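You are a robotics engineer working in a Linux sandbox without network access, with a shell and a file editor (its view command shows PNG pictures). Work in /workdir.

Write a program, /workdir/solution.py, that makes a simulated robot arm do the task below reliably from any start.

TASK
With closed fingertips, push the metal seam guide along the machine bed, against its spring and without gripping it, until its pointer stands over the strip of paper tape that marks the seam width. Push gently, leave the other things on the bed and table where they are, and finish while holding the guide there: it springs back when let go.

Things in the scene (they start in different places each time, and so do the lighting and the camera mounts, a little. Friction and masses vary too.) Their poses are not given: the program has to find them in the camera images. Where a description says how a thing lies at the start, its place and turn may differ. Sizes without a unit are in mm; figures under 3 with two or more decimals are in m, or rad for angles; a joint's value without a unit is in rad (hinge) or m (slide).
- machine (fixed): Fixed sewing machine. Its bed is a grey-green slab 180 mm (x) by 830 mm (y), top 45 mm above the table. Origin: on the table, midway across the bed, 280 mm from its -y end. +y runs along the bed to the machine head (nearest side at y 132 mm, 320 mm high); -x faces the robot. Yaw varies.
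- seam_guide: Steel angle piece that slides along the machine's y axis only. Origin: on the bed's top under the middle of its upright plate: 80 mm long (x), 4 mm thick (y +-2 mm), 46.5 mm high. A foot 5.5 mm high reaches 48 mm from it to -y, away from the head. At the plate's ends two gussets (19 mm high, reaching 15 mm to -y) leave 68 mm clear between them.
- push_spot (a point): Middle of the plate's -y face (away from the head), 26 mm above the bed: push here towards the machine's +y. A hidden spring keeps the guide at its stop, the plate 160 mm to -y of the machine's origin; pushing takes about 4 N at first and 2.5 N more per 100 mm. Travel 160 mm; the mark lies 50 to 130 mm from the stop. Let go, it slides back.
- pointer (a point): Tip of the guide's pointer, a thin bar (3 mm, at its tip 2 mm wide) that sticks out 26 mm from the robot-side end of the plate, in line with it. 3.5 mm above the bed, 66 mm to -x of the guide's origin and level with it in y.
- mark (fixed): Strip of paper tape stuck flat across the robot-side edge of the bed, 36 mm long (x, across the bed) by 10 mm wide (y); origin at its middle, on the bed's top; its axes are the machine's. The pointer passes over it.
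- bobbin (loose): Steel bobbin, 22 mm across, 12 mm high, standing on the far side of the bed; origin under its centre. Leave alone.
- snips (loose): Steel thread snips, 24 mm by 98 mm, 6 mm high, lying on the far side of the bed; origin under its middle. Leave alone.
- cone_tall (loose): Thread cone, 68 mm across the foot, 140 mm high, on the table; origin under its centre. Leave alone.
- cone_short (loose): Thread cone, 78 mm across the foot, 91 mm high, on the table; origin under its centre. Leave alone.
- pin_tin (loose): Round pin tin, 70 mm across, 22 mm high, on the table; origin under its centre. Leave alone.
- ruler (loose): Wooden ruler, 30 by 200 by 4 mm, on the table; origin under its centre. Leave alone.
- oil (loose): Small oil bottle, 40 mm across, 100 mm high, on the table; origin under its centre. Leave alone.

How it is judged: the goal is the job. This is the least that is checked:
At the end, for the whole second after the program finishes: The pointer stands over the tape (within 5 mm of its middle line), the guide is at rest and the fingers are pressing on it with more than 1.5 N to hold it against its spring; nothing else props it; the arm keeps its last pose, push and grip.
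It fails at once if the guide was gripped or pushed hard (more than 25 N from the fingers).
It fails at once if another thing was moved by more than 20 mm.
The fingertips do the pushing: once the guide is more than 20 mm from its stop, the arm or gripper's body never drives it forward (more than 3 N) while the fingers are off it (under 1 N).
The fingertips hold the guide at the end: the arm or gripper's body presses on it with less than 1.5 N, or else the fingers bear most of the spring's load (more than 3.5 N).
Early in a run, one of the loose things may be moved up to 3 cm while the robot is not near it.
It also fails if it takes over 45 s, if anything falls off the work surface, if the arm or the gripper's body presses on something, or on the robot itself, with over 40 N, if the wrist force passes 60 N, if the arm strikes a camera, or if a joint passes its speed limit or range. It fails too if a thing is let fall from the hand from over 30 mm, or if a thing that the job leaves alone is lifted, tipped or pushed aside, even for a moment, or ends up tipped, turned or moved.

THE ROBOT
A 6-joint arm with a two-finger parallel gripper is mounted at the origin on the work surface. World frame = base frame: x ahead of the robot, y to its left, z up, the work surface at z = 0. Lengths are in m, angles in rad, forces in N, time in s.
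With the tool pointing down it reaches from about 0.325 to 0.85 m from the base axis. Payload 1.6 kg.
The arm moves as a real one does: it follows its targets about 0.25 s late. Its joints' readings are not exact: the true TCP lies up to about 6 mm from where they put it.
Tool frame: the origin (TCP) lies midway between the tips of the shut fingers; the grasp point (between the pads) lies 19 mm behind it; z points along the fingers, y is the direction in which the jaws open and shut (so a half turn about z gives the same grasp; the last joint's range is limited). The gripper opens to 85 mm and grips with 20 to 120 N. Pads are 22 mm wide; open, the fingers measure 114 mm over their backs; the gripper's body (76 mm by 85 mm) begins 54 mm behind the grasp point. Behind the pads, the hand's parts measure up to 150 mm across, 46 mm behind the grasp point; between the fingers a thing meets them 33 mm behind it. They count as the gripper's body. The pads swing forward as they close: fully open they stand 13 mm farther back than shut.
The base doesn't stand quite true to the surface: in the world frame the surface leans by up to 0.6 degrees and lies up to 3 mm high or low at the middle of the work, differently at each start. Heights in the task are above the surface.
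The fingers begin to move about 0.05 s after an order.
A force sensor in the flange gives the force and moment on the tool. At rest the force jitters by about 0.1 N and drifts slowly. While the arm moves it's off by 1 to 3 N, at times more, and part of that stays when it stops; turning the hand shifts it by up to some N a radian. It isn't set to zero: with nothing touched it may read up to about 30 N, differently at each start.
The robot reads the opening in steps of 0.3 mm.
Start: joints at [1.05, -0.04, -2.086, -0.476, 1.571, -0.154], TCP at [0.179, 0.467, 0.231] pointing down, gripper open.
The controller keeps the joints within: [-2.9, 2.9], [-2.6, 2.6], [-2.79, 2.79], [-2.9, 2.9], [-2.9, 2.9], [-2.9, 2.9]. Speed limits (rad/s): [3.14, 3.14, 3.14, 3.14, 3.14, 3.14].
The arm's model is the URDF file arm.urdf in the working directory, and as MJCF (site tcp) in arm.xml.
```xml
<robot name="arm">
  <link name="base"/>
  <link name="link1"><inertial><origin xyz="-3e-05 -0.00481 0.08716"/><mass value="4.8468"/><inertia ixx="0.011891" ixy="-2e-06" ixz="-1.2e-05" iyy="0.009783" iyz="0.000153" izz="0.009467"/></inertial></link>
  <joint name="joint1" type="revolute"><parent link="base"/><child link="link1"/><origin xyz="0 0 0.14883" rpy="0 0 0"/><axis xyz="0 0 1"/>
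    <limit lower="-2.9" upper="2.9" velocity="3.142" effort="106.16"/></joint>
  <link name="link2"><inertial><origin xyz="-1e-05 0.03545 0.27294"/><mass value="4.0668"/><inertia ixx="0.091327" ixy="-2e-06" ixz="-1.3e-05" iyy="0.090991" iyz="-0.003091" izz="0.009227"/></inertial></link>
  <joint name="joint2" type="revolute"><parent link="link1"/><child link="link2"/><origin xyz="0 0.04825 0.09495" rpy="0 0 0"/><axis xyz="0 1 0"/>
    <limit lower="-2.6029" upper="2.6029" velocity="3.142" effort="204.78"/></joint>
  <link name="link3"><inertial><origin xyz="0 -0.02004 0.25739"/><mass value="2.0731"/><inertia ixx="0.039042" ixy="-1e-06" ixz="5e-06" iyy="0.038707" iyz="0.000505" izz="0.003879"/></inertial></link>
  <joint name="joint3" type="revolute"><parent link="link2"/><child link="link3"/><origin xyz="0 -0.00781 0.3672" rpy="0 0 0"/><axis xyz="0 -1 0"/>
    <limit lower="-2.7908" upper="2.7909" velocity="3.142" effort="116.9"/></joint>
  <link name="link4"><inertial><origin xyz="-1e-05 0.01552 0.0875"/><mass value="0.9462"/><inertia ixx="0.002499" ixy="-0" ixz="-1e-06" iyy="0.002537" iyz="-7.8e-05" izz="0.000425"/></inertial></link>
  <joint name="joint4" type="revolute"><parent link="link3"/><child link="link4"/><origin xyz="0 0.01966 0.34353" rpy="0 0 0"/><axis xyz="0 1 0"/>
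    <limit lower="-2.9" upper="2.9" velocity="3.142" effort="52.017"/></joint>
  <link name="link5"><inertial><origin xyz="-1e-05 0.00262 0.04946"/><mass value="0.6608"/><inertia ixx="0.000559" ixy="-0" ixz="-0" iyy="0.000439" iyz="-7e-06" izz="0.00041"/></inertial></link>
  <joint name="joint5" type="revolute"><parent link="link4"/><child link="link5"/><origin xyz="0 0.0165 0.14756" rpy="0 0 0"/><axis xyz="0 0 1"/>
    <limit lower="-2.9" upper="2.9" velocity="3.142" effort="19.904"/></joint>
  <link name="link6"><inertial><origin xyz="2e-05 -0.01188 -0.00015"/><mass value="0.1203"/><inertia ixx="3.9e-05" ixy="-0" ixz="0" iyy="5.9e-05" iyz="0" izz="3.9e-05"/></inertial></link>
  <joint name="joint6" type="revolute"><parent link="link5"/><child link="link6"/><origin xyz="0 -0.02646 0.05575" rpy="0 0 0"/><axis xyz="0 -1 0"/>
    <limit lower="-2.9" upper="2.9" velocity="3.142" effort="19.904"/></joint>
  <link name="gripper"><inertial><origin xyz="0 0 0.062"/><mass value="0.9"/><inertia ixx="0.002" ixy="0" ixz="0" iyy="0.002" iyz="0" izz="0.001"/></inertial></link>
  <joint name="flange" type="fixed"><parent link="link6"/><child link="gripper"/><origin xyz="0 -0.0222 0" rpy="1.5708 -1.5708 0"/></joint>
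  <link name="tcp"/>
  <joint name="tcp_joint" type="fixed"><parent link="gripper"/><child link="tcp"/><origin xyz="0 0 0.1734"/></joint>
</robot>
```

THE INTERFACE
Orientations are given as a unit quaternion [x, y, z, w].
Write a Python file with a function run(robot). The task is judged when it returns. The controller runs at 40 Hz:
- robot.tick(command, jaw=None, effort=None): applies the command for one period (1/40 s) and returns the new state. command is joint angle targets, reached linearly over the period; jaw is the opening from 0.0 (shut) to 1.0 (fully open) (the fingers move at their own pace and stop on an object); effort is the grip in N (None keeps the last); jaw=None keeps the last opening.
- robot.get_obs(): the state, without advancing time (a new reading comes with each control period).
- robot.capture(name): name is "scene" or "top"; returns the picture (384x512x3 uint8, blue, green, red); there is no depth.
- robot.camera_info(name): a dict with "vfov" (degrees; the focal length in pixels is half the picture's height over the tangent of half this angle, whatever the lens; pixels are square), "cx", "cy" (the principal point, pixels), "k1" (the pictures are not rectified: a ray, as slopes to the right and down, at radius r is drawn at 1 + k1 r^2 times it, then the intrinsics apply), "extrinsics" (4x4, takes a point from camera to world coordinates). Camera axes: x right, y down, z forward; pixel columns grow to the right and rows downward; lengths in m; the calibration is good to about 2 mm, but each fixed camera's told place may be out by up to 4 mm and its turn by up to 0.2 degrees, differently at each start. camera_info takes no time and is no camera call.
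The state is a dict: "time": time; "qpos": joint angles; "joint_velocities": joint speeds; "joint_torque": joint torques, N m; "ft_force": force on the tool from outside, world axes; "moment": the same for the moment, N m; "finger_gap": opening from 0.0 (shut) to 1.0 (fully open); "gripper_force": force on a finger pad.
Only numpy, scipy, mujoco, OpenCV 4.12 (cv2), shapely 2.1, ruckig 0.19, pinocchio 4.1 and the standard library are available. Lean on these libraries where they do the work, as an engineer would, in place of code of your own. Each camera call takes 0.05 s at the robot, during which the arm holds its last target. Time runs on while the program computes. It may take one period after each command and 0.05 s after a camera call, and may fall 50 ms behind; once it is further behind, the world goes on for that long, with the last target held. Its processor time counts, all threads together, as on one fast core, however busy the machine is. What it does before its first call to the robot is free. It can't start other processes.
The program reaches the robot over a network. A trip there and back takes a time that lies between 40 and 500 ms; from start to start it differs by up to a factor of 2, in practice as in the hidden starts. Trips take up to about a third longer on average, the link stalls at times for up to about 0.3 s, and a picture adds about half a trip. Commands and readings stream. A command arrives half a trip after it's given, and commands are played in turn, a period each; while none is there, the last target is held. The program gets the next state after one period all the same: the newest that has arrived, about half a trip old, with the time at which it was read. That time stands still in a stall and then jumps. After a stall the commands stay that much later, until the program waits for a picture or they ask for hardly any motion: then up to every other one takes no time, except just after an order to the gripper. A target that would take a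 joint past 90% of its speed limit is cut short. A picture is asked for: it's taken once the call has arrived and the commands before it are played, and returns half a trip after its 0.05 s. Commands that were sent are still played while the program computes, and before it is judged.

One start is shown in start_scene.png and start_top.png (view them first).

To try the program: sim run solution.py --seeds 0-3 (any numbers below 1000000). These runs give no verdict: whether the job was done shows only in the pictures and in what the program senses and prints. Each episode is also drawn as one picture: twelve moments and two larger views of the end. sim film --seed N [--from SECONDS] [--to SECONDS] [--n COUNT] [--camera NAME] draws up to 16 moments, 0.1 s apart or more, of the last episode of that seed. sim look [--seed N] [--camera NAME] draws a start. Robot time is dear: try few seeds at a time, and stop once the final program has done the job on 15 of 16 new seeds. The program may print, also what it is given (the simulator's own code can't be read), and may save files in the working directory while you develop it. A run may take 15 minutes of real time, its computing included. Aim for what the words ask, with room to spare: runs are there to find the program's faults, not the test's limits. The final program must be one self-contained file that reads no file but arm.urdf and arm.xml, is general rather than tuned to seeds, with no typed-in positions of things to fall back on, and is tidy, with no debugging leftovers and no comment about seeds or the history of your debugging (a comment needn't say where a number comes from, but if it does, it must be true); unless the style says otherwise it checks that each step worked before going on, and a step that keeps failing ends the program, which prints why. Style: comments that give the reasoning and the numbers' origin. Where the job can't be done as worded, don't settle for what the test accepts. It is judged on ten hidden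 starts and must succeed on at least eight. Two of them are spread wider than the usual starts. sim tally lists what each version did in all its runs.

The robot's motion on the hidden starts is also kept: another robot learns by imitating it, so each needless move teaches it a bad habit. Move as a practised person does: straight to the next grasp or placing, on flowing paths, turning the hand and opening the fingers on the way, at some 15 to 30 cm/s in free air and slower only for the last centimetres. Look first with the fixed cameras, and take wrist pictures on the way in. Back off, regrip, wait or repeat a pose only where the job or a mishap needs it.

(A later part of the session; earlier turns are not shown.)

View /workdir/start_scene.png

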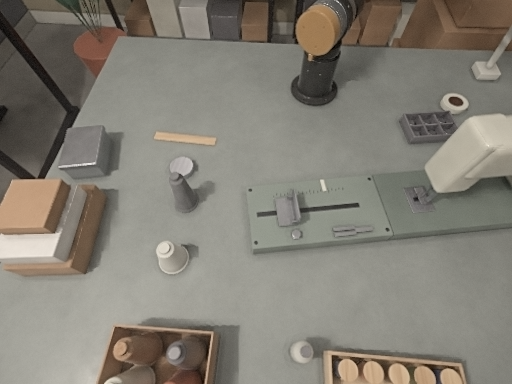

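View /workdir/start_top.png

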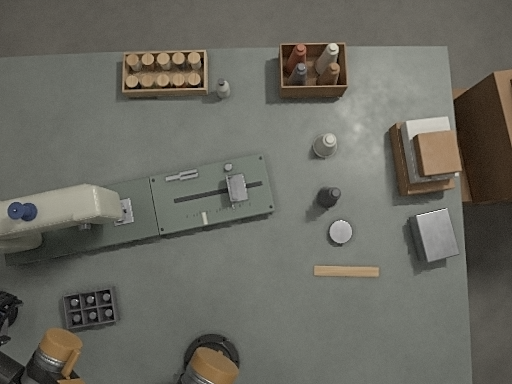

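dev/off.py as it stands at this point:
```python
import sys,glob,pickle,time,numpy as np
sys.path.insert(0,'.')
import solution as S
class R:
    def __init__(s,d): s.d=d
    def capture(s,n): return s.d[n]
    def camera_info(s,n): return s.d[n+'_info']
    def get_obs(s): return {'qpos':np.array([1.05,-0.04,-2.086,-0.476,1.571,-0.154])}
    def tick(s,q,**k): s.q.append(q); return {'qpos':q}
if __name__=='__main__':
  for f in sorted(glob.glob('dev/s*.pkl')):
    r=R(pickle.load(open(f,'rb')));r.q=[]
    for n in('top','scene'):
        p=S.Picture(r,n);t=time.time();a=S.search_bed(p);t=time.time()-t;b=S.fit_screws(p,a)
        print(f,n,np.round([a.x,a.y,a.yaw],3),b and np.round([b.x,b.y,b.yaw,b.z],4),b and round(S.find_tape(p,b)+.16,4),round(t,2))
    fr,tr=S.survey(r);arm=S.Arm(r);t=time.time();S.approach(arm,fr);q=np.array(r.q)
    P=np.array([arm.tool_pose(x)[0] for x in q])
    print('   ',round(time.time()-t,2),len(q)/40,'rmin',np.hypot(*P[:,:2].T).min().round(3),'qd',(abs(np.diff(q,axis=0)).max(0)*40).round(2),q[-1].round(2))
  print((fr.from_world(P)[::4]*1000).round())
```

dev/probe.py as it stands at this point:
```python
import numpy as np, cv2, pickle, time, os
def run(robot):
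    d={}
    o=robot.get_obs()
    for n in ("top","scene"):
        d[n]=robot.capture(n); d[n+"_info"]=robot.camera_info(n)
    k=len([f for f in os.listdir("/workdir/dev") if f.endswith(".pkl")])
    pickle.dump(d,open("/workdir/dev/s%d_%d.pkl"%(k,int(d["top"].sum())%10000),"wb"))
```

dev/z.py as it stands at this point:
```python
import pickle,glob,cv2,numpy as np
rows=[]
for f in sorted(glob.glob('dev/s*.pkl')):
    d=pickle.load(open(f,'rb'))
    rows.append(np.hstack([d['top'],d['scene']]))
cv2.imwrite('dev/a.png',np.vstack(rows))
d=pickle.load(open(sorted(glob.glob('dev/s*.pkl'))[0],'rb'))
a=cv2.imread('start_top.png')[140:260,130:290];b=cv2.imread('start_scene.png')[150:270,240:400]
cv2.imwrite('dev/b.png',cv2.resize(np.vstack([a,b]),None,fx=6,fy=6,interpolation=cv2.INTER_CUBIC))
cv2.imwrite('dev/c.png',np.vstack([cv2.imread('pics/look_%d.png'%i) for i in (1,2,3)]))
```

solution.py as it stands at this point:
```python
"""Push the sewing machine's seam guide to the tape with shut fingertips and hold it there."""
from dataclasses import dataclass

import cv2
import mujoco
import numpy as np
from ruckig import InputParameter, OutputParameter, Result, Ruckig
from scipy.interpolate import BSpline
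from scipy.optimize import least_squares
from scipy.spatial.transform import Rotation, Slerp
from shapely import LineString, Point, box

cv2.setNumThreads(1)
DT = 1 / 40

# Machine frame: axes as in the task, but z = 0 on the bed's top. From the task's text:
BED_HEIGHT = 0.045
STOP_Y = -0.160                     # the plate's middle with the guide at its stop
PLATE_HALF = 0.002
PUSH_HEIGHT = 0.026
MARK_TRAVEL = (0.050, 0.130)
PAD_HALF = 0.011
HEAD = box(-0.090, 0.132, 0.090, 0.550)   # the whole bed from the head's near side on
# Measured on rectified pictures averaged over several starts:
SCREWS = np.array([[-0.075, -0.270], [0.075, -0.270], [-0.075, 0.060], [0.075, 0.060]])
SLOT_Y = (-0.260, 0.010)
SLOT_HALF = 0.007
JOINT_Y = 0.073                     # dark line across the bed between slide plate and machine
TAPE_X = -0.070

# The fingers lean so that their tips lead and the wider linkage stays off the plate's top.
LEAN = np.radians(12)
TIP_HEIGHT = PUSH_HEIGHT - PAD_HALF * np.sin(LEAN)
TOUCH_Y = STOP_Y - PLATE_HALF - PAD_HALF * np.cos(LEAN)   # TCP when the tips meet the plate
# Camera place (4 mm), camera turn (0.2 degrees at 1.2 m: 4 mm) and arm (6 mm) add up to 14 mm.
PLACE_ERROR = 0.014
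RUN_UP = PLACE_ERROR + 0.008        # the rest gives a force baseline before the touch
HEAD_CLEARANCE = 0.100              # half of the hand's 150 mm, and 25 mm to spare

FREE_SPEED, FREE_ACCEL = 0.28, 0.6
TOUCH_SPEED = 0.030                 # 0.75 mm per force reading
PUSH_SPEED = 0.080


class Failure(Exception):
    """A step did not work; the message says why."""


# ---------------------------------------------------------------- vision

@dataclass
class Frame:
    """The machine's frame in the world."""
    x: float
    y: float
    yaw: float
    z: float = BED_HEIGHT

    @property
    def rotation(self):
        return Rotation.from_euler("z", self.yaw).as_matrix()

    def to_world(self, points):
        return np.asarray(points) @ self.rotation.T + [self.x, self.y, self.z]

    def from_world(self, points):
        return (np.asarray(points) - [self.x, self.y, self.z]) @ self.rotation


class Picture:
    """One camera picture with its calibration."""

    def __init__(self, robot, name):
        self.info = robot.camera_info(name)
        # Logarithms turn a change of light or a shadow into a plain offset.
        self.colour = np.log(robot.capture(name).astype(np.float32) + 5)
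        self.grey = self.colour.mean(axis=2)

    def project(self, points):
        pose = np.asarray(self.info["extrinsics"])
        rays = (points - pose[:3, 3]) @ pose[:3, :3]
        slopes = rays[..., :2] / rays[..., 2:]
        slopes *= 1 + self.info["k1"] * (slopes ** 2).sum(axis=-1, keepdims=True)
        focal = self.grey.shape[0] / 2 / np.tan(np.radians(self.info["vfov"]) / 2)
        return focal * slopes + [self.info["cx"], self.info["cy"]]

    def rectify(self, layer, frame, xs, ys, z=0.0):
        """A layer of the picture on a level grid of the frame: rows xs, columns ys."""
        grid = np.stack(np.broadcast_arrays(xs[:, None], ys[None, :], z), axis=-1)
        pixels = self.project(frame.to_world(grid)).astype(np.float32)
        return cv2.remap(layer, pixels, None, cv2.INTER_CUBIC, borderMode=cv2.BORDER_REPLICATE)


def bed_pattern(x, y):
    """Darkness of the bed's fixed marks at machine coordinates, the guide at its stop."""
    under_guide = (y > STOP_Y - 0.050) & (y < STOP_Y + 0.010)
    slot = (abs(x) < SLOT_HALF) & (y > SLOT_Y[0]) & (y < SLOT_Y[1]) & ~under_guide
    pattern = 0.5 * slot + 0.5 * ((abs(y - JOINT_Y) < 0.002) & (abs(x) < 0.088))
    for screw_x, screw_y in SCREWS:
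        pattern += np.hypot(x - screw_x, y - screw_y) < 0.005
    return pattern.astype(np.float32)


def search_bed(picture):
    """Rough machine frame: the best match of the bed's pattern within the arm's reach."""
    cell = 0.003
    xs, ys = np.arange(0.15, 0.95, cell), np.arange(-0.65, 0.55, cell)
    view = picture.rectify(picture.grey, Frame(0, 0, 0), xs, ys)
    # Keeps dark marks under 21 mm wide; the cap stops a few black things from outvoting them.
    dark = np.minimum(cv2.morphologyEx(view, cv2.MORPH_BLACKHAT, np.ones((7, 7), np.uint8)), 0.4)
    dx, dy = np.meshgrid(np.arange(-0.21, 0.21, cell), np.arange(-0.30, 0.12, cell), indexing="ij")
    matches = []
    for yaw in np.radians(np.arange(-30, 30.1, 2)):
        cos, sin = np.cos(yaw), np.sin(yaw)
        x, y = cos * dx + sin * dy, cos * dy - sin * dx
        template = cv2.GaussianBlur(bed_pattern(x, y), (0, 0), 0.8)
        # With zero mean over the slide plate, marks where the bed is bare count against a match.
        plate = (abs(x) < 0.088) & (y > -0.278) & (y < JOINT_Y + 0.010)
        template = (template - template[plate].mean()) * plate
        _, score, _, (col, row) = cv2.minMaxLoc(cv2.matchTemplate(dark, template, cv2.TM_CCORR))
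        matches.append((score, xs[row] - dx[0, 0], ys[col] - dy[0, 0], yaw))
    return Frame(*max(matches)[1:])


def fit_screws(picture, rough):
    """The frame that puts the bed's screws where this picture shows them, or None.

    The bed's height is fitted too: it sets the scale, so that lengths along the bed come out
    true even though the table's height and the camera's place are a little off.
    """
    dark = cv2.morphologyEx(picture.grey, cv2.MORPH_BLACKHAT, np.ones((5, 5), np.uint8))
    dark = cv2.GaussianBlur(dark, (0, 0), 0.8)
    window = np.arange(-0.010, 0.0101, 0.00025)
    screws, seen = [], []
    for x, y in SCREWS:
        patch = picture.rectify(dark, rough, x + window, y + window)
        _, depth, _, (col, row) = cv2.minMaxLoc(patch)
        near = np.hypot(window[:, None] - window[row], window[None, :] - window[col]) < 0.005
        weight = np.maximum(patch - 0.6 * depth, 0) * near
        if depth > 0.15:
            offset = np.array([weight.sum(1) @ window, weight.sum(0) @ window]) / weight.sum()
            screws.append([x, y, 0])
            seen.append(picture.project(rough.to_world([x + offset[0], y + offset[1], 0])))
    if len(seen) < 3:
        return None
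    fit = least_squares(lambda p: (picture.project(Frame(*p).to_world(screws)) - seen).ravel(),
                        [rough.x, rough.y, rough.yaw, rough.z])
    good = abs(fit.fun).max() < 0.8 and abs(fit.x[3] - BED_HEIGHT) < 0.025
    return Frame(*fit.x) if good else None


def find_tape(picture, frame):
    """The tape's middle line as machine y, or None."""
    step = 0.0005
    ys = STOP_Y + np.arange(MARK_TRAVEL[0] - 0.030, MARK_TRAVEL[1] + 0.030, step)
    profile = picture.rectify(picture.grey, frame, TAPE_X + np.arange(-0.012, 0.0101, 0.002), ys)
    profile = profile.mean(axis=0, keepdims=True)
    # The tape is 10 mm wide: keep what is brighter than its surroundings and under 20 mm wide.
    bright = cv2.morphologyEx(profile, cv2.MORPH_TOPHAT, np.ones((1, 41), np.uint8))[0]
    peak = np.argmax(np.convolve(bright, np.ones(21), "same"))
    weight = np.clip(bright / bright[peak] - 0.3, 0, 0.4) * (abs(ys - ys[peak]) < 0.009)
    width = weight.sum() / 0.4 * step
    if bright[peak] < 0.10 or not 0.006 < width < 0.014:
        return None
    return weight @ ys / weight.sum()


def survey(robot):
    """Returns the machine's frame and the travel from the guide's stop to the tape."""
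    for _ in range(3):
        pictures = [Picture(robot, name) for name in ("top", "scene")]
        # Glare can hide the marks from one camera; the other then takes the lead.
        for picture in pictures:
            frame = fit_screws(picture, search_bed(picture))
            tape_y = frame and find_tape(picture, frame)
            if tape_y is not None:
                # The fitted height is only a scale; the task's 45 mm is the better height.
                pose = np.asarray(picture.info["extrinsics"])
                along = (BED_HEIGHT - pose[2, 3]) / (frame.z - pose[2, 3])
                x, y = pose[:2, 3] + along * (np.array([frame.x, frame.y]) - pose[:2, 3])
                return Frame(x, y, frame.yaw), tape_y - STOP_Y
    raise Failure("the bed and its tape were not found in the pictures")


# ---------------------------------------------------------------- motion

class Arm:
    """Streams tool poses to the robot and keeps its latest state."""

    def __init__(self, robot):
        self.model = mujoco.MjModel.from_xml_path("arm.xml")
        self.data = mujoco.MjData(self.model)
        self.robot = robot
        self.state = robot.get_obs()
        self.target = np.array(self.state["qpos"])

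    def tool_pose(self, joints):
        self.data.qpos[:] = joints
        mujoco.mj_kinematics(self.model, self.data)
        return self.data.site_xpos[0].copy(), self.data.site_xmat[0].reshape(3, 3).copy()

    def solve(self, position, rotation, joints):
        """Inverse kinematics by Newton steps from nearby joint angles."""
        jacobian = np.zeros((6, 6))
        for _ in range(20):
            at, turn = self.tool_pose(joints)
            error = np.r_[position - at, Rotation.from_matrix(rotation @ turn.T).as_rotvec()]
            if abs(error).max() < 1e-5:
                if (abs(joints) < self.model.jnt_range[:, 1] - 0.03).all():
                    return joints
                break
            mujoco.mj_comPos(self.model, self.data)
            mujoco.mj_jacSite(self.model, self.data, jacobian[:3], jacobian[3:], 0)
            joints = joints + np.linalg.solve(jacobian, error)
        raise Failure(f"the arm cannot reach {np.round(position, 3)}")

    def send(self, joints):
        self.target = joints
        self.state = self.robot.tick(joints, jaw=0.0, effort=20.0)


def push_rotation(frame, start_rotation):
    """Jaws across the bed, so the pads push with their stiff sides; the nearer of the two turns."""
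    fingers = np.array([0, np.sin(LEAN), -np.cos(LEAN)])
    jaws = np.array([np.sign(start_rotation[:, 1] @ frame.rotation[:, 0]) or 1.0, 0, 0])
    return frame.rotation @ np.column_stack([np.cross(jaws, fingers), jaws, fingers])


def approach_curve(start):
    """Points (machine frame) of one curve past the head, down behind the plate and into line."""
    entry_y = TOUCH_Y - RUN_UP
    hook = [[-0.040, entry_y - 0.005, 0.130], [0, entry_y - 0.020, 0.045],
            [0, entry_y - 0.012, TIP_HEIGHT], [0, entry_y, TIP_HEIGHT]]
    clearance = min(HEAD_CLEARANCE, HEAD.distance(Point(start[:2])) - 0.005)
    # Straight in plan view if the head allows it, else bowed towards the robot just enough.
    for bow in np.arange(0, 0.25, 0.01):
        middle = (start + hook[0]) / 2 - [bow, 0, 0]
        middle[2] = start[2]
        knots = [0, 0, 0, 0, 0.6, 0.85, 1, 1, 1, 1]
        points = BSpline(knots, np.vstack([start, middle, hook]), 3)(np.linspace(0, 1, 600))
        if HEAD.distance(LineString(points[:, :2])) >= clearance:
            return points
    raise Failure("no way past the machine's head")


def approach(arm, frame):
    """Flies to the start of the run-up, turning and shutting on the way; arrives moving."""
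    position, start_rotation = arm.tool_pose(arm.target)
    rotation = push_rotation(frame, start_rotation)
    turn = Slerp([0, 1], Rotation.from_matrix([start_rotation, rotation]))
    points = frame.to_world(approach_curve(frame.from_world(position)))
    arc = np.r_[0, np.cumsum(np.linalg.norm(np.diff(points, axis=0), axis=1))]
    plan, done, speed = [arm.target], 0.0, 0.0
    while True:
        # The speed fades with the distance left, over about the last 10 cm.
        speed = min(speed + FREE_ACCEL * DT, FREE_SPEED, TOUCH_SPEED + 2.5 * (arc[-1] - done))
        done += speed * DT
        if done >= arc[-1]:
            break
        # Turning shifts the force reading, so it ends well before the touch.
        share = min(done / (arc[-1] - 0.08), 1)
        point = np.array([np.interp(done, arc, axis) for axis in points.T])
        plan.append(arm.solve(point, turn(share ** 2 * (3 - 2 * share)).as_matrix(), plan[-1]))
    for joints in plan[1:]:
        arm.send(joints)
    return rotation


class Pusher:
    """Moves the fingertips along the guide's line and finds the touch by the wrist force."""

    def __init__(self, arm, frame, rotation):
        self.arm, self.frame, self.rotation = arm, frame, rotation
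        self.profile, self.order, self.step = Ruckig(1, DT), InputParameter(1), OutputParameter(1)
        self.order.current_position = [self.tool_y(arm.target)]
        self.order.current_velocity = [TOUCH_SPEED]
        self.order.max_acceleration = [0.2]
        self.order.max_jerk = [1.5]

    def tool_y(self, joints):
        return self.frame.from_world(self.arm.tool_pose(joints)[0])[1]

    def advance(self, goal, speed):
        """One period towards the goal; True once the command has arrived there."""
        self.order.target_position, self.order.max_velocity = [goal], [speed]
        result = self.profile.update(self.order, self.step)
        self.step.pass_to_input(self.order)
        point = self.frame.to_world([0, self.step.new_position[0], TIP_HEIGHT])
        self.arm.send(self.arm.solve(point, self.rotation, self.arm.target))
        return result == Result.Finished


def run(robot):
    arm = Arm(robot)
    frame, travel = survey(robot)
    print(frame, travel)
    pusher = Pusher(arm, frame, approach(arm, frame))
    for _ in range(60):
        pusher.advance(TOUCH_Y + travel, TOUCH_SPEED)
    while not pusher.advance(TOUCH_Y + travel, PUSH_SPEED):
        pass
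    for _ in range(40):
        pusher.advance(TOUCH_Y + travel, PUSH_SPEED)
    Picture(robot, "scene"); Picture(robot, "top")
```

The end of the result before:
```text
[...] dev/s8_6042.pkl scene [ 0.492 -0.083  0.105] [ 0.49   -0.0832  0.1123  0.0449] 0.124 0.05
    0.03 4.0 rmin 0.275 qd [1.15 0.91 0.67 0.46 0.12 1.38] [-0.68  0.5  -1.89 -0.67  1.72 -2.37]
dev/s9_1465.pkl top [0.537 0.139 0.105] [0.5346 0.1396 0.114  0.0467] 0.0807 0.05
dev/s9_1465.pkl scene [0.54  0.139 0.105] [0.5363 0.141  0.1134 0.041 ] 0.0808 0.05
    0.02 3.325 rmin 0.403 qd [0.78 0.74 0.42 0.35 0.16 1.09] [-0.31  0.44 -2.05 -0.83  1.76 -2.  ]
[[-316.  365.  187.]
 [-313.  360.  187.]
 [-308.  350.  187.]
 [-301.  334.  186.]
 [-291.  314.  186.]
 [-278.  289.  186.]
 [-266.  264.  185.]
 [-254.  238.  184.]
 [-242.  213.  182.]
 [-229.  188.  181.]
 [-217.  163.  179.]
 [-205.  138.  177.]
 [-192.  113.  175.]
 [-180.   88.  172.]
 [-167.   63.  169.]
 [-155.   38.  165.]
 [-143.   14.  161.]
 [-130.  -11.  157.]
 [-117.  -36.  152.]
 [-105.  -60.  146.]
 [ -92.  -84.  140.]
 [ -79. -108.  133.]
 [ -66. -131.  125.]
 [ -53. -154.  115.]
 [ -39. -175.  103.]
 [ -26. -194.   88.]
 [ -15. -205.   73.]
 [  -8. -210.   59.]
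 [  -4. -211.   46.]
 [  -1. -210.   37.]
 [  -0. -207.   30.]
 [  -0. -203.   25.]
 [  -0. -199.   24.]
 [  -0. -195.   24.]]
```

```bash
cd /workdir; python3 - <<'E'
s=open('solution.py').read()
s=s.replace("HEAD = box(-0.090, 0.132, 0.090, 0.550)   # the whole bed from the head's near side on","HEAD = box(-0.060, 0.132, 0.060, 0.550)   # plan view; its width is from the pictures")
open('solution.py','w').write(s)
E
cat > dev/wrap_tail.py <<'E'

_run=run
def run(robot):
    import pickle,os
    L={'st':[],'cmd':[],'pics':[]}
    class W:
        def get_obs(s): return robot.get_obs()
        def camera_info(s,n): return robot.camera_info(n)
        def capture(s,n):
            im=robot.capture(n);L['pics'].append((n,im,robot.camera_info(n),len(L['st'])));return im
        def tick(s,q,**k):
            o=robot.tick(q,**k);L['st'].append(o);L['cmd'].append(np.array(q));return o
    try: _run(W())
    finally:
        k=len([f for f in os.listdir('/workdir/dev') if f.startswith('log')])
        pickle.dump(L,open('/workdir/dev/log%02d_%d.pkl'%(k,int(L['pics'][0][1].sum())%10000),'wb'))
E
cat solution.py dev/wrap_tail.py > dev/logged.py; sim run dev/logged.py --seeds 8; sim run dev/logged.py --seeds 1; ls pics dev
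```

```text
seed 8: ran (9.07 s, 0.12 s of it while the program computed)
  peaks (forces smoothed over 0.04 s; joint_speed as a share of its limit): {'wrist_N': 8.61, 'joint_speed': 0.34}
  printed:
    Frame(x=np.float64(0.5347680636512567), y=np.float64(0.14003271022939237), yaw=np.float64(0.11396561883389071), z=0.045) 0.08067261923007775
seed 8 drawn, picture: /workdir/pics/film_11_8.png
1 run
seed 1: ran (9.52 s, 0.12 s of it while the program computed)
  peaks (forces smoothed over 0.04 s; joint_speed as a share of its limit): {'wrist_N': 8.96, 'joint_speed': 0.35}
  printed:
    Frame(x=np.float64(0.549422490874676), y=np.float64(-0.014067208149439958), yaw=np.float64(0.17902578450982395), z=0.045) 0.08412144617646514
seed 1 drawn, picture: /workdir/pics/film_12_1.png
1 run
dev:
a.png
b.png
c.png
fit.py
log01_1465.pkl
log02_8529.pkl
logged.py
mean.npy
off.py
probe.py
rect.py
s0_8529.pkl
s1_9042.pkl
s2_7839.pkl
s3_6927.pkl
s4_2964.pkl
s5_8443.pkl
s6_2181.pkl
s7_5540.pkl
s8_6042.pkl
s9_1465.pkl
wrap_tail.py
z.py

pics:
film_11_8.png
film_12_1.png
look_1.png
look_2.png
look_3.png
```

View /workdir/pics/film_12_1.png

```bash
cd /workdir; cat > dev/an.py <<'E'
import sys,glob,pickle,numpy as np,cv2
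sys.path.insert(0,'.');sys.path.insert(0,'dev')
import solution as S
from off import R
def pic(p): return S.Picture(R({p[0]:p[1],p[0]+'_info':p[2]}),p[0])
if __name__=='__main__':
  rows=[]
  for f in sorted(glob.glob('dev/log*.pkl')):
    L=pickle.load(open(f,'rb'));d={}
    for p in L['pics'][:2]: d[p[0]]=p[1];d[p[0]+'_info']=p[2]
    r=R(d);fr,tr=S.survey(r);arm=S.Arm(r);print(f,tr)
    for i,(o,c) in enumerate(zip(L['st'],L['cmd'])):
        p=fr.from_world(arm.tool_pose(o['qpos'])[0])*1000;pc=fr.from_world(arm.tool_pose(c)[0])*1000
        if p[2]<60 and (p[1]<-160 or i%4==0): print(i,round(o['time'],3),p.round(1),pc[1].round(1),(o['ft_force']@fr.rotation).round(2),round(o['finger_gap'],2))
    rows.append(np.hstack([pic(p).rectify(p[1],fr,np.arange(-.12,.12,.0006),np.arange(-.3,.1,.0006)) for p in L['pics'][2:]]))
  cv2.imwrite('dev/a.png',np.vstack(rows))
E
python3 dev/an.py
```

View /workdir/dev/a.png

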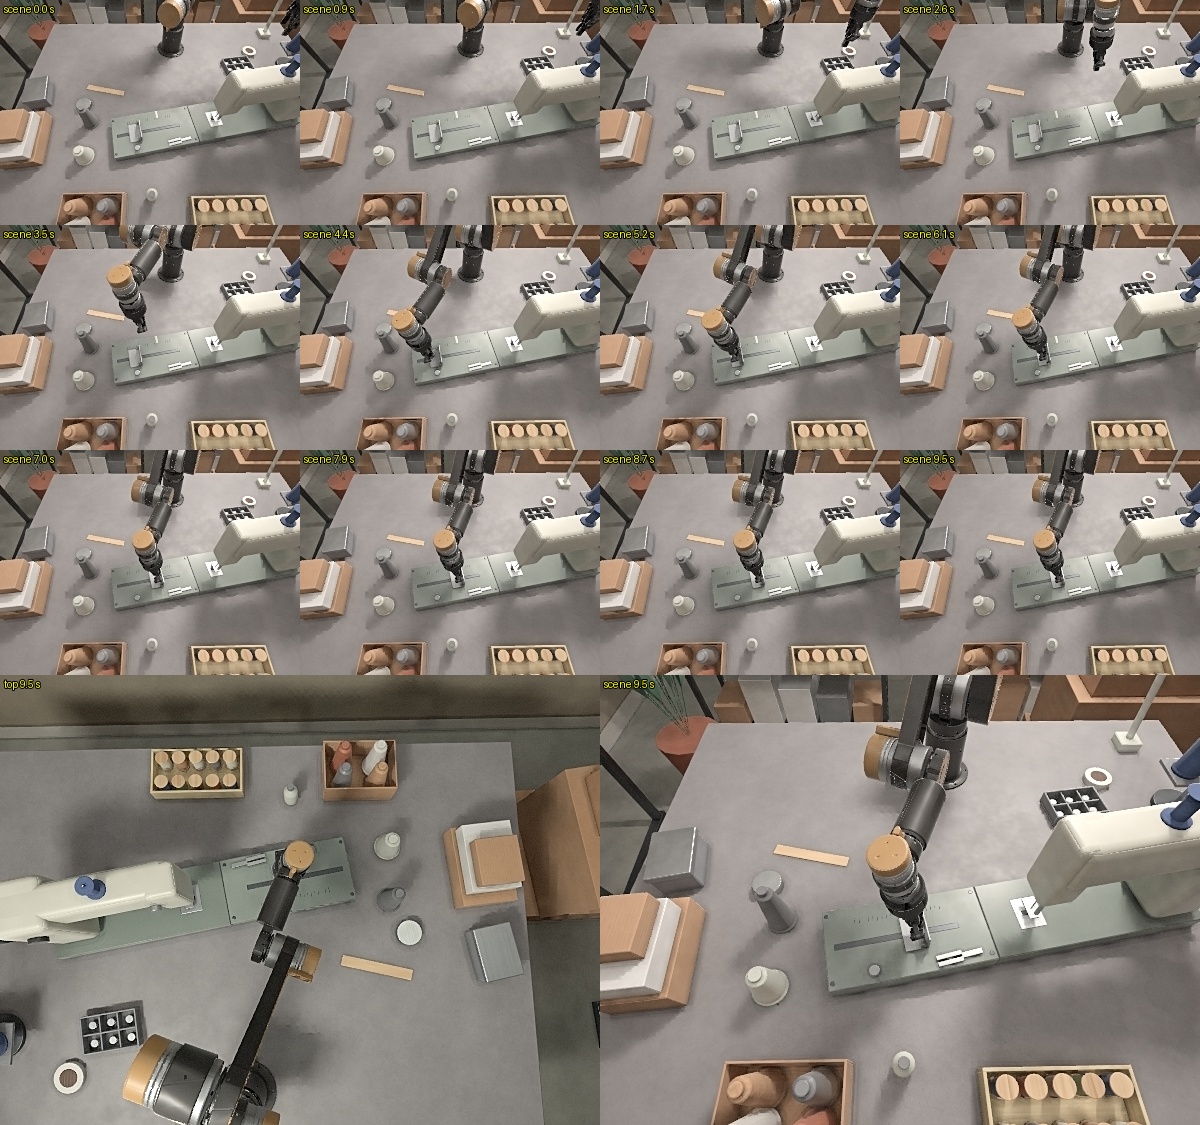

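```text
dev/log01_1465.pkl 0.08067261923007775
130 3.717 [ -11.3 -207.5   58. ] -196.6 [ 2.63 -1.13 10.57] 0.0
131 3.742 [ -10.1 -208.3   55. ] -195.7 [ 3.   -1.39 10.33] 0.0
132 3.758 [  -9.3 -208.7   53.1] -194.9 [ 2.76 -1.21 10.14] 0.0
133 3.783 [  -8.4 -209.1   50.2] -194.2 [ 3.18 -1.06 10.39] 0.0
134 3.808 [  -7.5 -209.6   47.5] -193.4 [ 2.96 -1.14  9.7 ] 0.0
135 3.833 [  -6.8 -209.9   45. ] -192.7 [ 3.21 -1.23 10.06] 0.0
136 3.867 [  -5.8 -210.    41.9] -191.9 [ 3.31 -1.71  9.97] 0.0
137 3.892 [  -5.1 -209.8   39.8] -191.2 [ 2.81 -1.22  9.98] 0.0
138 3.917 [  -4.5 -209.4   37.9] -190.4 [ 2.87 -0.46  9.45] 0.0
139 3.942 [  -3.8 -208.8   36.1] -189.7 [ 2.91 -1.1   9.43] 0.0
140 3.967 [  -3.1 -208.2   34.6] -188.9 [ 2.54 -0.67  9.5 ] 0.0
141 3.992 [  -2.4 -207.5   33.3] -188.2 [ 2.55 -0.9  10.03] 0.0
142 4.017 [  -1.7 -206.7   32.3] -187.4 [ 2.56 -0.77 10.09] 0.0
143 4.025 [  -1.5 -206.4   31.9] -186.7 [ 2.32 -0.79 10.03] 0.0
144 4.05 [  -0.9 -205.6   31.1] -185.9 [ 2.41 -0.64 10.37] 0.0
145 4.092 [  -0.4 -204.    29.6] -185.2 [ 2.2  -0.51  9.94] 0.0
146 4.108 [-2.000e-01 -2.032e+02  2.910e+01] -184.4 [ 1.94 -0.98  9.6 ] 0.0
147 4.142 [-1.000e-01 -2.018e+02  2.810e+01] -183.7 [ 2.26 -0.87  9.87] 0.0
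148 4.158 [  -0.  -201.1   27.6] -182.9 [ 2.36 -0.88  9.76] 0.0
149 4.183 [   0.  -200.1   27. ] -182.2 [ 2.46 -0.89  9.77] 0.0
150 4.208 [ 1.00e-01 -1.99e+02  2.65e+01] -181.4 [ 1.91 -0.84  9.67] 0.0
151 4.242 [ 1.000e-01 -1.978e+02  2.600e+01] -180.7 [ 2.18 -1.14  9.75] 0.0
152 4.267 [ 1.000e-01 -1.968e+02  2.560e+01] -179.9 [ 2.61 -0.92  9.59] 0.0
153 4.283 [ 1.000e-01 -1.962e+02  2.540e+01] -179.2 [ 3.09 -0.74  9.74] 0.0
154 4.317 [ 1.00e-01 -1.95e+02  2.51e+01] -178.4 [ 2.84 -1.01 10.08] 0.0
155 4.342 [ 1.000e-01 -1.942e+02  2.490e+01] -177.7 [ 2.86 -0.69  9.67] 0.0
156 4.367 [   0.2 -193.3   24.7] -176.9 [ 2.42 -0.67  9.85] 0.0
157 4.392 [   0.2 -192.5   24.6] -176.2 [ 2.49 -0.64 10.23] 0.0
158 4.417 [ 1.000e-01 -1.916e+02  2.440e+01] -175.4 [ 2.74 -0.89 10.2 ] 0.0
159 4.425 [   0.2 -191.4   24.4] -174.7 [ 2.44 -1.07 10.02] 0.0
160 4.45 [ 1.000e-01 -1.905e+02  2.430e+01] -173.9 [ 2.92 -1.16 10.12] 0.0
161 4.492 [ 1.000e-01 -1.892e+02  2.410e+01] -173.2 [ 2.47 -1.54  9.94] 0.0
162 4.517 [ 1.000e-01 -1.884e+02  2.390e+01] -172.4 [ 2.54 -1.33  9.98] 0.0
163 4.533 [   0.  -187.9   23.8] -171.7 [ 2.4  -0.84 10.15] 0.0
164 4.55 [   0.  -187.3   23.7] -170.9 [ 2.21 -0.8  10.21] 0.0
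165 4.575 [  -0.  -186.6   23.5] -170.2 [ 2.35 -0.8  10.2 ] 0.0
166 4.608 [-1.000e-01 -1.855e+02  2.330e+01] -169.4 [ 2.26 -1.1  10.4 ] 0.0
167 4.625 [-1.00e-01 -1.85e+02  2.33e+01] -168.7 [ 2.51 -1.16 10.15] 0.0
168 4.65 [  -0.2 -184.2   23.1] -167.9 [ 2.31 -1.02 10.22] 0.0
169 4.692 [  -0.2 -182.9   22.8] -167.2 [ 2.72 -0.9  10.37] 0.0
170 4.717 [  -0.3 -182.2   22.7] -166.4 [ 2.48 -1.01  9.95] 0.0
171 4.742 [  -0.3 -181.4   22.6] -165.7 [ 2.78 -0.83  9.58] 0.0
172 4.767 [  -0.4 -180.7   22.5] -164.9 [ 2.48 -0.66  9.66] 0.0
173 4.775 [  -0.3 -180.4   22.6] -164.2 [ 2.69 -0.66  9.57] 0.0
174 4.808 [  -0.3 -179.4   22.6] -163.4 [ 2.75 -0.76  9.79] 0.0
175 4.825 [  -0.3 -178.9   22.6] -162.7 [ 2.76 -0.69 10.06] 0.0
176 4.85 [  -0.3 -178.2   22.7] -161.9 [ 2.78 -0.74 10.18] 0.0
177 4.875 [  -0.2 -177.4   22.9] -161.2 [ 2.78 -0.83 10.07] 0.0
178 4.908 [  -0.2 -176.4   23. ] -160.4 [ 2.86 -1.16 10.21] 0.0
179 4.942 [  -0.2 -175.5   23.1] -159.7 [ 2.47 -0.69 10.23] 0.0
180 4.967 [-1.000e-01 -1.747e+02  2.320e+01] -158.9 [ 2.25 -0.9  10.28] 0.0
181 4.983 [-1.000e-01 -1.742e+02  2.320e+01] -158.2 [ 2.07 -0.99 10.22] 0.0
182 5.008 [-1.000e-01 -1.735e+02  2.330e+01] -157.4 [ 2.24 -0.93  9.9 ] 0.0
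183 5.025 [-1.00e-01 -1.73e+02  2.33e+01] -156.7 [ 2.87 -2.01  9.82] 0.0
184 5.058 [-1.000e-01 -1.725e+02  2.340e+01] -155.9 [ 3.05 -5.67  7.86] 0.0
185 5.083 [-1.000e-01 -1.719e+02  2.340e+01] -155.2 [ 3.24 -5.39  7.62] 0.0
186 5.1 [-1.000e-01 -1.715e+02  2.340e+01] -154.4 [ 3.51 -5.48  7.43] 0.0
187 5.117 [-1.000e-01 -1.711e+02  2.340e+01] -153.7 [ 3.74 -5.23  7.07] 0.0
188 5.167 [-1.000e-01 -1.697e+02  2.350e+01] -152.9 [ 4.44 -5.57  6.53] 0.0
189 5.183 [  -0.2 -169.2   23.4] -152.2 [ 4.39 -5.56  6.44] 0.0
190 5.192 [  -0.2 -169.    23.4] -151.4 [ 4.63 -5.59  6.61] 0.0
191 5.217 [  -0.2 -168.2   23.4] -150.7 [ 5.02 -5.44  6.38] 0.0
192 5.267 [  -0.2 -166.7   23.4] -149.9 [ 4.55 -5.3   6.47] 0.0
193 5.292 [  -0.2 -165.9   23.5] -149.2 [ 4.7  -5.44  6.17] 0.0
194 5.308 [  -0.2 -165.4   23.5] -148.4 [ 4.39 -5.53  6.19] 0.0
195 5.333 [  -0.2 -164.5   23.5] -147.6 [ 4.03 -5.77  6.08] 0.0
196 5.35 [  -0.2 -164.    23.5] -146.7 [ 4.02 -5.88  5.94] 0.0
197 5.367 [  -0.2 -163.5   23.5] -145.7 [ 3.93 -5.85  5.87] 0.0
198 5.417 [  -0.2 -161.8   23.5] -144.6 [ 4.08 -6.03  6.  ] 0.0
199 5.442 [  -0.2 -161.    23.5] -143.3 [ 4.21 -5.85  6.27] 0.0
200 5.45 [  -0.2 -160.7   23.5] -142.0 [ 4.34 -5.61  6.28] 0.0
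204 5.542 [  -0.2 -157.8   23.5] -135.4 [ 3.98 -5.7   5.49] 0.0
208 5.658 [  -0.2 -154.2   23.5] -127.5 [ 3.9  -6.    5.35] 0.0
212 5.767 [-1.000e-01 -1.509e+02  2.350e+01] -119.5 [ 4.18 -6.11  4.98] 0.0
216 5.867 [  -0.2 -147.2   23.5] -111.5 [ 4.16 -6.23  5.54] 0.0
220 5.95 [  -0.2 -143.3   23.5] -104.0 [ 4.72 -6.44  5.68] 0.0
224 6.058 [-1.000e-01 -1.369e+02  2.350e+01] -98.1 [ 3.98 -7.29  5.24] 0.0
228 6.15 [-1.000e-01 -1.307e+02  2.350e+01] -94.3 [ 4.54 -7.08  5.22] 0.0
232 6.258 [-1.000e-01 -1.227e+02  2.350e+01] -92.4 [ 4.24 -6.63  5.91] 0.0
236 6.367 [-1.000e-01 -1.145e+02  2.360e+01] -92.1 [ 4.76 -6.7   5.15] 0.0
240 6.458 [-1.000e-01 -1.082e+02  2.360e+01] -92.1 [ 5.05 -6.94  5.18] 0.0
244 6.558 [-1.000e-01 -1.023e+02  2.350e+01] -92.1 [ 5.07 -7.06  4.82] 0.0
248 6.667 [ -0.1 -97.8  23.5] -92.1 [ 5.32 -7.18  5.04] 0.0
252 6.758 [ -0.1 -95.4  23.6] -92.1 [ 5.76 -6.8   4.83] 0.0
256 6.867 [ -0.1 -93.9  23.5] -92.1 [ 5.77 -7.24  4.5 ] 0.0
260 6.958 [ -0.1 -93.3  23.5] -92.1 [ 5.82 -7.1   4.65] 0.0
264 7.067 [ -0.1 -93.   23.5] -92.1 [ 5.78 -7.12  4.42] 0.0
268 7.158 [ -0.1 -92.9  23.5] -92.1 [ 5.83 -7.06  4.23] 0.0
272 7.258 [ -0.1 -92.8  23.5] -92.1 [ 5.83 -7.03  4.29] 0.0
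276 7.367 [ -0.1 -92.8  23.5] -92.1 [ 5.68 -7.17  4.66] 0.0
dev/log02_8529.pkl 0.08412144617646514
143 3.983 [ -11.5 -206.5   56.4] -204.6 [  1.67 -11.57  -6.8 ] 0.0
144 4.008 [ -10.5 -207.4   53.5] -203.5 [  1.76 -11.34  -7.28] 0.0
145 4.025 [  -9.9 -207.9   51.6] -202.3 [  1.01 -11.71  -6.93] 0.0
146 4.067 [  -8.4 -208.9   47.1] -201.2 [  2.33 -11.49  -6.61] 0.0
147 4.083 [  -7.9 -209.1   45.5] -200.0 [  1.95 -11.97  -6.81] 0.0
148 4.108 [  -7.  -209.3   43.2] -199.0 [  2.62 -11.95  -6.91] 0.0
149 4.142 [  -6.  -209.    40.2] -198.0 [  2.26 -11.75  -6.34] 0.0
150 4.167 [  -5.2 -208.7   38.3] -197.0 [  1.53 -11.76  -7.03] 0.0
151 4.183 [  -4.6 -208.4   37.2] -196.2 [  1.71 -12.12  -6.88] 0.0
152 4.217 [  -3.4 -207.9   35.4] -195.3 [  1.8  -12.48  -6.92] 0.0
153 4.233 [  -2.8 -207.6   34.6] -194.6 [  2.18 -12.65  -6.67] 0.0
154 4.267 [  -1.9 -206.7   33.1] -193.8 [  2.27 -12.32  -6.18] 0.0
155 4.283 [  -1.6 -206.1   32.3] -193.1 [  1.99 -11.81  -6.6 ] 0.0
156 4.317 [  -1.1 -204.8   30.8] -192.3 [  2.23 -12.13  -6.61] 0.0
157 4.333 [  -1.  -204.1   30.1] -191.6 [  1.68 -11.96  -6.32] 0.0
158 4.367 [  -0.7 -202.6   28.8] -190.8 [  1.94 -12.08  -6.14] 0.0
159 4.392 [  -0.6 -201.6   28.1] -190.1 [  1.57 -11.9   -6.38] 0.0
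160 4.4 [  -0.6 -201.2   27.8] -189.3 [  1.67 -11.82  -6.28] 0.0
161 4.433 [  -0.4 -199.9   27. ] -188.6 [  1.8  -12.2   -6.58] 0.0
162 4.467 [  -0.2 -198.6   26.4] -187.8 [  1.88 -12.01  -6.83] 0.0
163 4.483 [  -0.2 -198.    26.1] -187.1 [  1.79 -12.06  -6.44] 0.0
164 4.508 [-1.00e-01 -1.97e+02  2.57e+01] -186.3 [  2.02 -12.16  -6.47] 0.0
165 4.533 [-1.000e-01 -1.961e+02  2.520e+01] -185.6 [  2.1  -12.05  -6.58] 0.0
166 4.558 [-1.000e-01 -1.952e+02  2.470e+01] -184.8 [  2.16 -11.95  -6.4 ] 0.0
167 4.592 [-1.000e-01 -1.941e+02  2.420e+01] -184.1 [  1.88 -12.18  -6.46] 0.0
168 4.617 [  -0.2 -193.2   23.7] -183.3 [  1.96 -12.14  -6.3 ] 0.0
169 4.625 [  -0.2 -192.9   23.6] -182.6 [  2.28 -12.31  -6.32] 0.0
170 4.667 [  -0.3 -191.4   22.8] -181.8 [  1.93 -12.29  -6.91] 0.0
171 4.692 [  -0.4 -190.6   22.6] -181.1 [  1.94 -12.35  -6.99] 0.0
172 4.717 [  -0.4 -189.8   22.4] -180.3 [  1.97 -11.95  -6.82] 0.0
173 4.742 [  -0.4 -189.    22.5] -179.6 [  2.35 -12.06  -6.7 ] 0.0
174 4.767 [  -0.3 -188.2   22.5] -178.8 [  2.08 -11.73  -6.55] 0.0
175 4.775 [  -0.3 -188.    22.5] -178.1 [  2.02 -11.89  -6.24] 0.0
176 4.808 [  -0.2 -187.1   22.7] -177.3 [  2.06 -11.89  -6.35] 0.0
177 4.842 [-1.000e-01 -1.861e+02  2.290e+01] -176.6 [  2.25 -12.03  -6.4 ] 0.0
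178 4.867 [-1.000e-01 -1.854e+02  2.300e+01] -175.8 [  2.33 -12.16  -6.41] 0.0
179 4.892 [  -0.2 -184.6   23. ] -175.1 [  2.1  -12.07  -6.41] 0.0
180 4.917 [-1.000e-01 -1.838e+02  2.310e+01] -174.3 [  1.92 -12.09  -6.73] 0.0
181 4.933 [  -0.  -183.4   23.2] -173.6 [  1.7  -12.13  -6.5 ] 0.0
182 4.967 [  -0.  -182.4   23.3] -172.8 [  1.72 -12.61  -6.67] 0.0
183 4.992 [-1.000e-01 -1.818e+02  2.340e+01] -172.1 [  2.11 -16.51  -8.33] 0.0
184 5.008 [-1.000e-01 -1.815e+02  2.340e+01] -171.3 [  2.68 -16.62 -10.07] 0.0
185 5.042 [  -0.2 -180.8   23.4] -170.6 [  4.04 -16.32  -9.81] 0.0
186 5.067 [  -0.2 -180.1   23.5] -169.8 [  3.74 -16.69  -9.81] 0.0
187 5.092 [  -0.2 -179.5   23.5] -169.1 [  3.89 -16.38  -9.63] 0.0
188 5.108 [  -0.2 -179.    23.5] -168.3 [  4.28 -16.48  -9.63] 0.0
189 5.125 [  -0.2 -178.5   23.5] -167.6 [  4.39 -16.55  -9.45] 0.0
190 5.167 [  -0.3 -177.3   23.6] -166.8 [  4.16 -16.29  -9.63] 0.0
191 5.192 [  -0.2 -176.5   23.6] -166.1 [  4.06 -16.5   -9.35] 0.0
192 5.208 [  -0.2 -176.    23.6] -165.3 [  4.35 -16.39  -9.84] 0.0
193 5.225 [  -0.3 -175.4   23.6] -164.6 [  4.31 -16.08  -9.83] 0.0
194 5.258 [  -0.2 -174.3   23.6] -163.8 [  4.04 -15.94 -10.34] 0.0
195 5.292 [  -0.3 -173.2   23.6] -163.1 [  3.63 -16.55 -10.12] 0.0
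196 5.308 [  -0.3 -172.7   23.6] -162.3 [  3.75 -16.3  -10.03] 0.0
197 5.342 [  -0.2 -171.6   23.6] -161.6 [  3.66 -16.6  -10.14] 0.0
198 5.367 [  -0.2 -170.8   23.6] -160.8 [  3.74 -16.58  -9.95] 0.0
199 5.383 [  -0.2 -170.3   23.6] -160.1 [  3.55 -16.71 -10.22] 0.0
200 5.408 [  -0.2 -169.5   23.6] -159.3 [  3.44 -16.93 -10.35] 0.0
201 5.433 [  -0.2 -168.8   23.6] -158.6 [  3.69 -16.96 -10.38] 0.0
202 5.467 [  -0.2 -167.7   23.6] -157.8 [  3.32 -16.71 -10.14] 0.0
203 5.492 [  -0.2 -167.    23.6] -157.1 [  3.67 -16.82 -10.43] 0.0
204 5.517 [  -0.2 -166.2   23.6] -156.3 [  3.49 -16.86  -9.96] 0.0
205 5.542 [  -0.2 -165.4   23.6] -155.6 [  3.99 -16.75 -10.07] 0.0
206 5.567 [  -0.2 -164.6   23.6] -154.8 [  4.05 -16.6  -10.02] 0.0
207 5.583 [  -0.2 -164.1   23.6] -154.1 [  3.35 -16.7  -10.35] 0.0
208 5.608 [-1.000e-01 -1.633e+02  2.360e+01] -153.3 [  3.12 -16.55 -10.53] 0.0
209 5.642 [  -0.2 -162.3   23.6] -152.6 [  3.36 -16.79 -10.75] 0.0
210 5.658 [-1.000e-01 -1.618e+02  2.360e+01] -151.8 [  3.02 -16.76 -10.5 ] 0.0
211 5.683 [  -0.2 -161.1   23.6] -151.1 [  3.12 -16.73 -10.76] 0.0
212 5.7 [  -0.2 -160.6   23.6] -150.3 [  2.97 -16.95 -10.78] 0.0
216 5.817 [  -0.2 -157.    23.6] -147.1 [  3.13 -17.07 -11.02] 0.0
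220 5.917 [-1.00e-01 -1.54e+02  2.36e+01] -142.4 [  3.08 -16.9  -11.07] 0.0
224 6.008 [  -0.2 -151.2   23.6] -135.8 [  3.25 -17.08 -11.02] 0.0
228 6.117 [-1.000e-01 -1.472e+02  2.360e+01] -127.9 [  3.94 -17.15 -11.44] 0.0
232 6.208 [  -0.2 -142.8   23.6] -119.9 [  3.81 -17.34 -11.27] 0.0
236 6.3 [-1.000e-01 -1.372e+02  2.360e+01] -111.9 [  4.22 -17.7  -12.12] 0.0
240 6.408 [-1.000e-01 -1.297e+02  2.360e+01] -104.0 [  4.31 -17.7  -11.34] 0.0
244 6.508 [-1.000e-01 -1.223e+02  2.370e+01] -97.2 [  4.87 -18.6  -11.92] 0.0
248 6.608 [-1.000e-01 -1.146e+02  2.360e+01] -92.4 [  4.55 -18.18 -12.47] 0.0
252 6.708 [-1.000e-01 -1.073e+02  2.360e+01] -89.6 [  3.95 -18.82 -11.54] 0.0
256 6.817 [  -0.  -100.5   23.7] -88.7 [  4.74 -18.08 -12.5 ] 0.0
260 6.917 [ -0.1 -95.7  23.7] -88.6 [  4.36 -17.98 -12.12] 0.0
264 7.008 [ -0.1 -92.7  23.7] -88.6 [  4.87 -18.58 -11.66] 0.0
268 7.117 [ -0.1 -90.9  23.8] -88.6 [  4.49 -18.24 -11.52] 0.0
272 7.217 [ -0.1 -90.   23.8] -88.6 [  4.91 -18.32 -11.74] 0.0
276 7.317 [ -0.1 -89.6  23.8] -88.6 [  4.78 -18.78 -11.6 ] 0.0
280 7.417 [ -0.1 -89.4  23.8] -88.6 [  4.62 -18.74 -11.95] 0.0
284 7.5 [ -0.1 -89.3  23.8] -88.6 [  4.78 -18.51 -11.67] 0.0
288 7.617 [ -0.1 -89.2  23.8] -88.6 [  4.67 -18.4  -11.97] 0.0
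292 7.708 [ -0.1 -89.2  23.8] -88.6 [  4.94 -18.53 -11.8 ] 0.0
296 7.808 [ -0.1 -89.2  23.8] -88.6 [  4.99 -18.59 -11.95] 0.0
```

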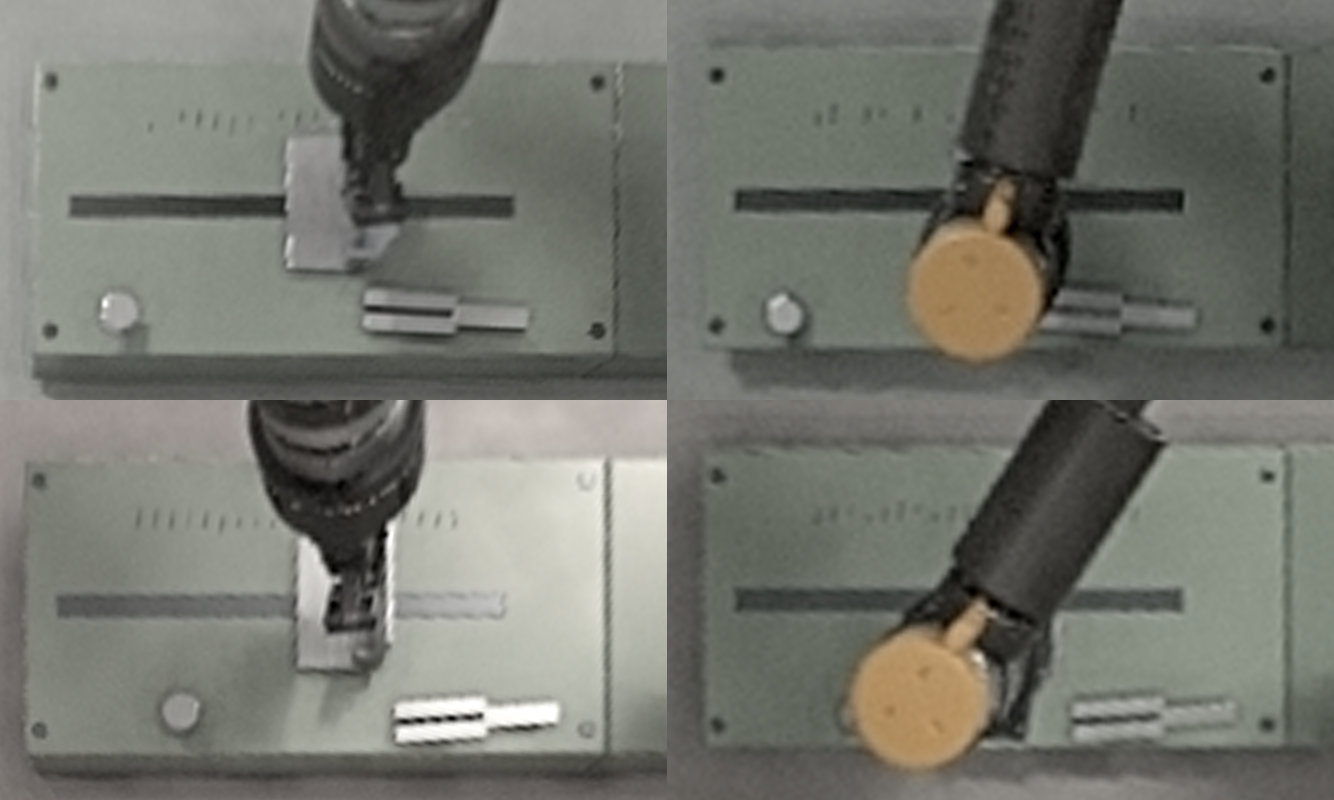

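```bash
cd /workdir; cat > dev/edge.py <<'E'
from an import *
def find_foot(picture, frame, expected):
    step=.0005
    ys=expected+np.arange(-.030,.0301,step)
    c=picture.colour;green=c[...,1]-(c[...,0]+c[...,2])/2
    xs=np.arange(.010,.0361,.002)
    g=picture.rectify(green,frame,xs,ys,.0055).mean(0);l=picture.rectify(picture.grey,frame,xs,ys,.0055).mean(0)
    return ys,g,l
if __name__=='__main__':
  import matplotlib; matplotlib.use('Agg'); import matplotlib.pyplot as plt
  fig,ax=plt.subplots(3,4,figsize=(18,11));ax=ax.ravel();k=0
  for f in sorted(glob.glob('dev/s*.pkl')):
    r=R(pickle.load(open(f,'rb')));fr,tr=S.survey(r);p=S.Picture(r,'scene');t=S.find_tape(p,fr)
    e=(t-tr if t else -.16)-.048
    ys,g,l=find_foot(p,fr,e);ax[k].plot((ys-e)*1e3,g*4,'g',(ys-e)*1e3,l-l[0],'k');ax[k].grid();ax[k].set_title(f+' %s cam %.2f'%(t is not None,fr.from_world(p.info['extrinsics'][:3,3])[1]-e));k+=1
  for f in sorted(glob.glob('dev/log*.pkl')):
    L=pickle.load(open(f,'rb'));d={}
    for p in L['pics'][:2]: d[p[0]]=p[1];d[p[0]+'_info']=p[2]
    r=R(d);fr,tr=S.survey(r);e=S.find_tape(S.Picture(r,'scene'),fr)-.048
    ys,g,l=find_foot(pic(L['pics'][2]),fr,e);ax[k].plot((ys-e)*1e3,g*4,'g',(ys-e)*1e3,l-l[0],'k');ax[k].grid();ax[k].set_title(f);k+=1
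  plt.tight_layout();plt.savefig('dev/a.png',dpi=90)
E
PYTHONPATH=dev python3 dev/edge.py
```

View /workdir/dev/a.png

```text
Traceback (most recent call last):
  File "/workdir/dev/edge.py", line 1, in <module>
    from an import *
  File "/workdir/dev/an.py", line 1, in <module>
    import sys,glob,pickle,numpy as np,cv2
ModuleNotFoundError: No module named 'cv2'
```

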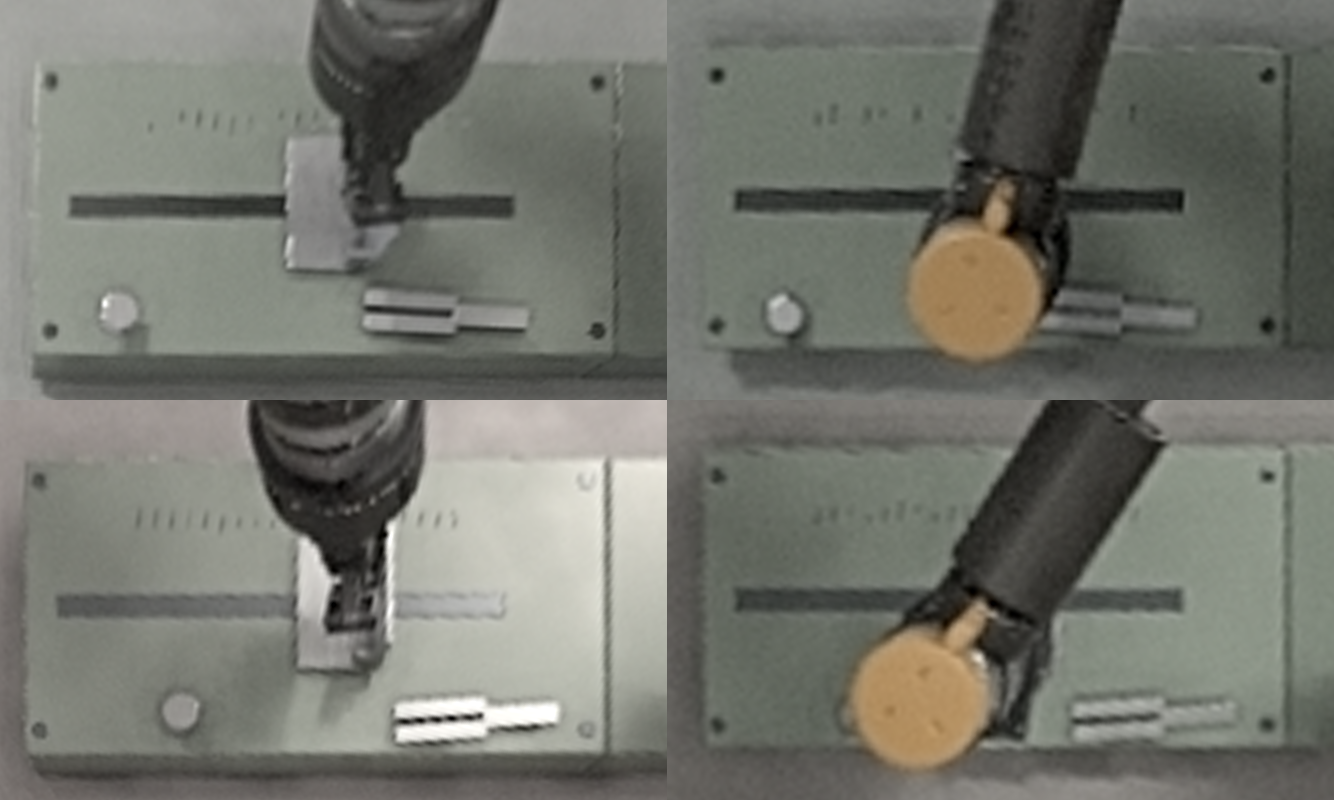

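```bash
cd /workdir; python3 -c "import matplotlib" ; python3 dev/edge.py
```

```text
Traceback (most recent call last):
  File "<string>", line 1, in <module>
    import matplotlib
ModuleNotFoundError: No module named 'matplotlib'
Traceback (most recent call last):
  File "/workdir/dev/edge.py", line 10, in <module>
    import matplotlib; matplotlib.use('Agg'); import matplotlib.pyplot as plt
    ^^^^^^^^^^^^^^^^^
ModuleNotFoundError: No module named 'matplotlib'
```

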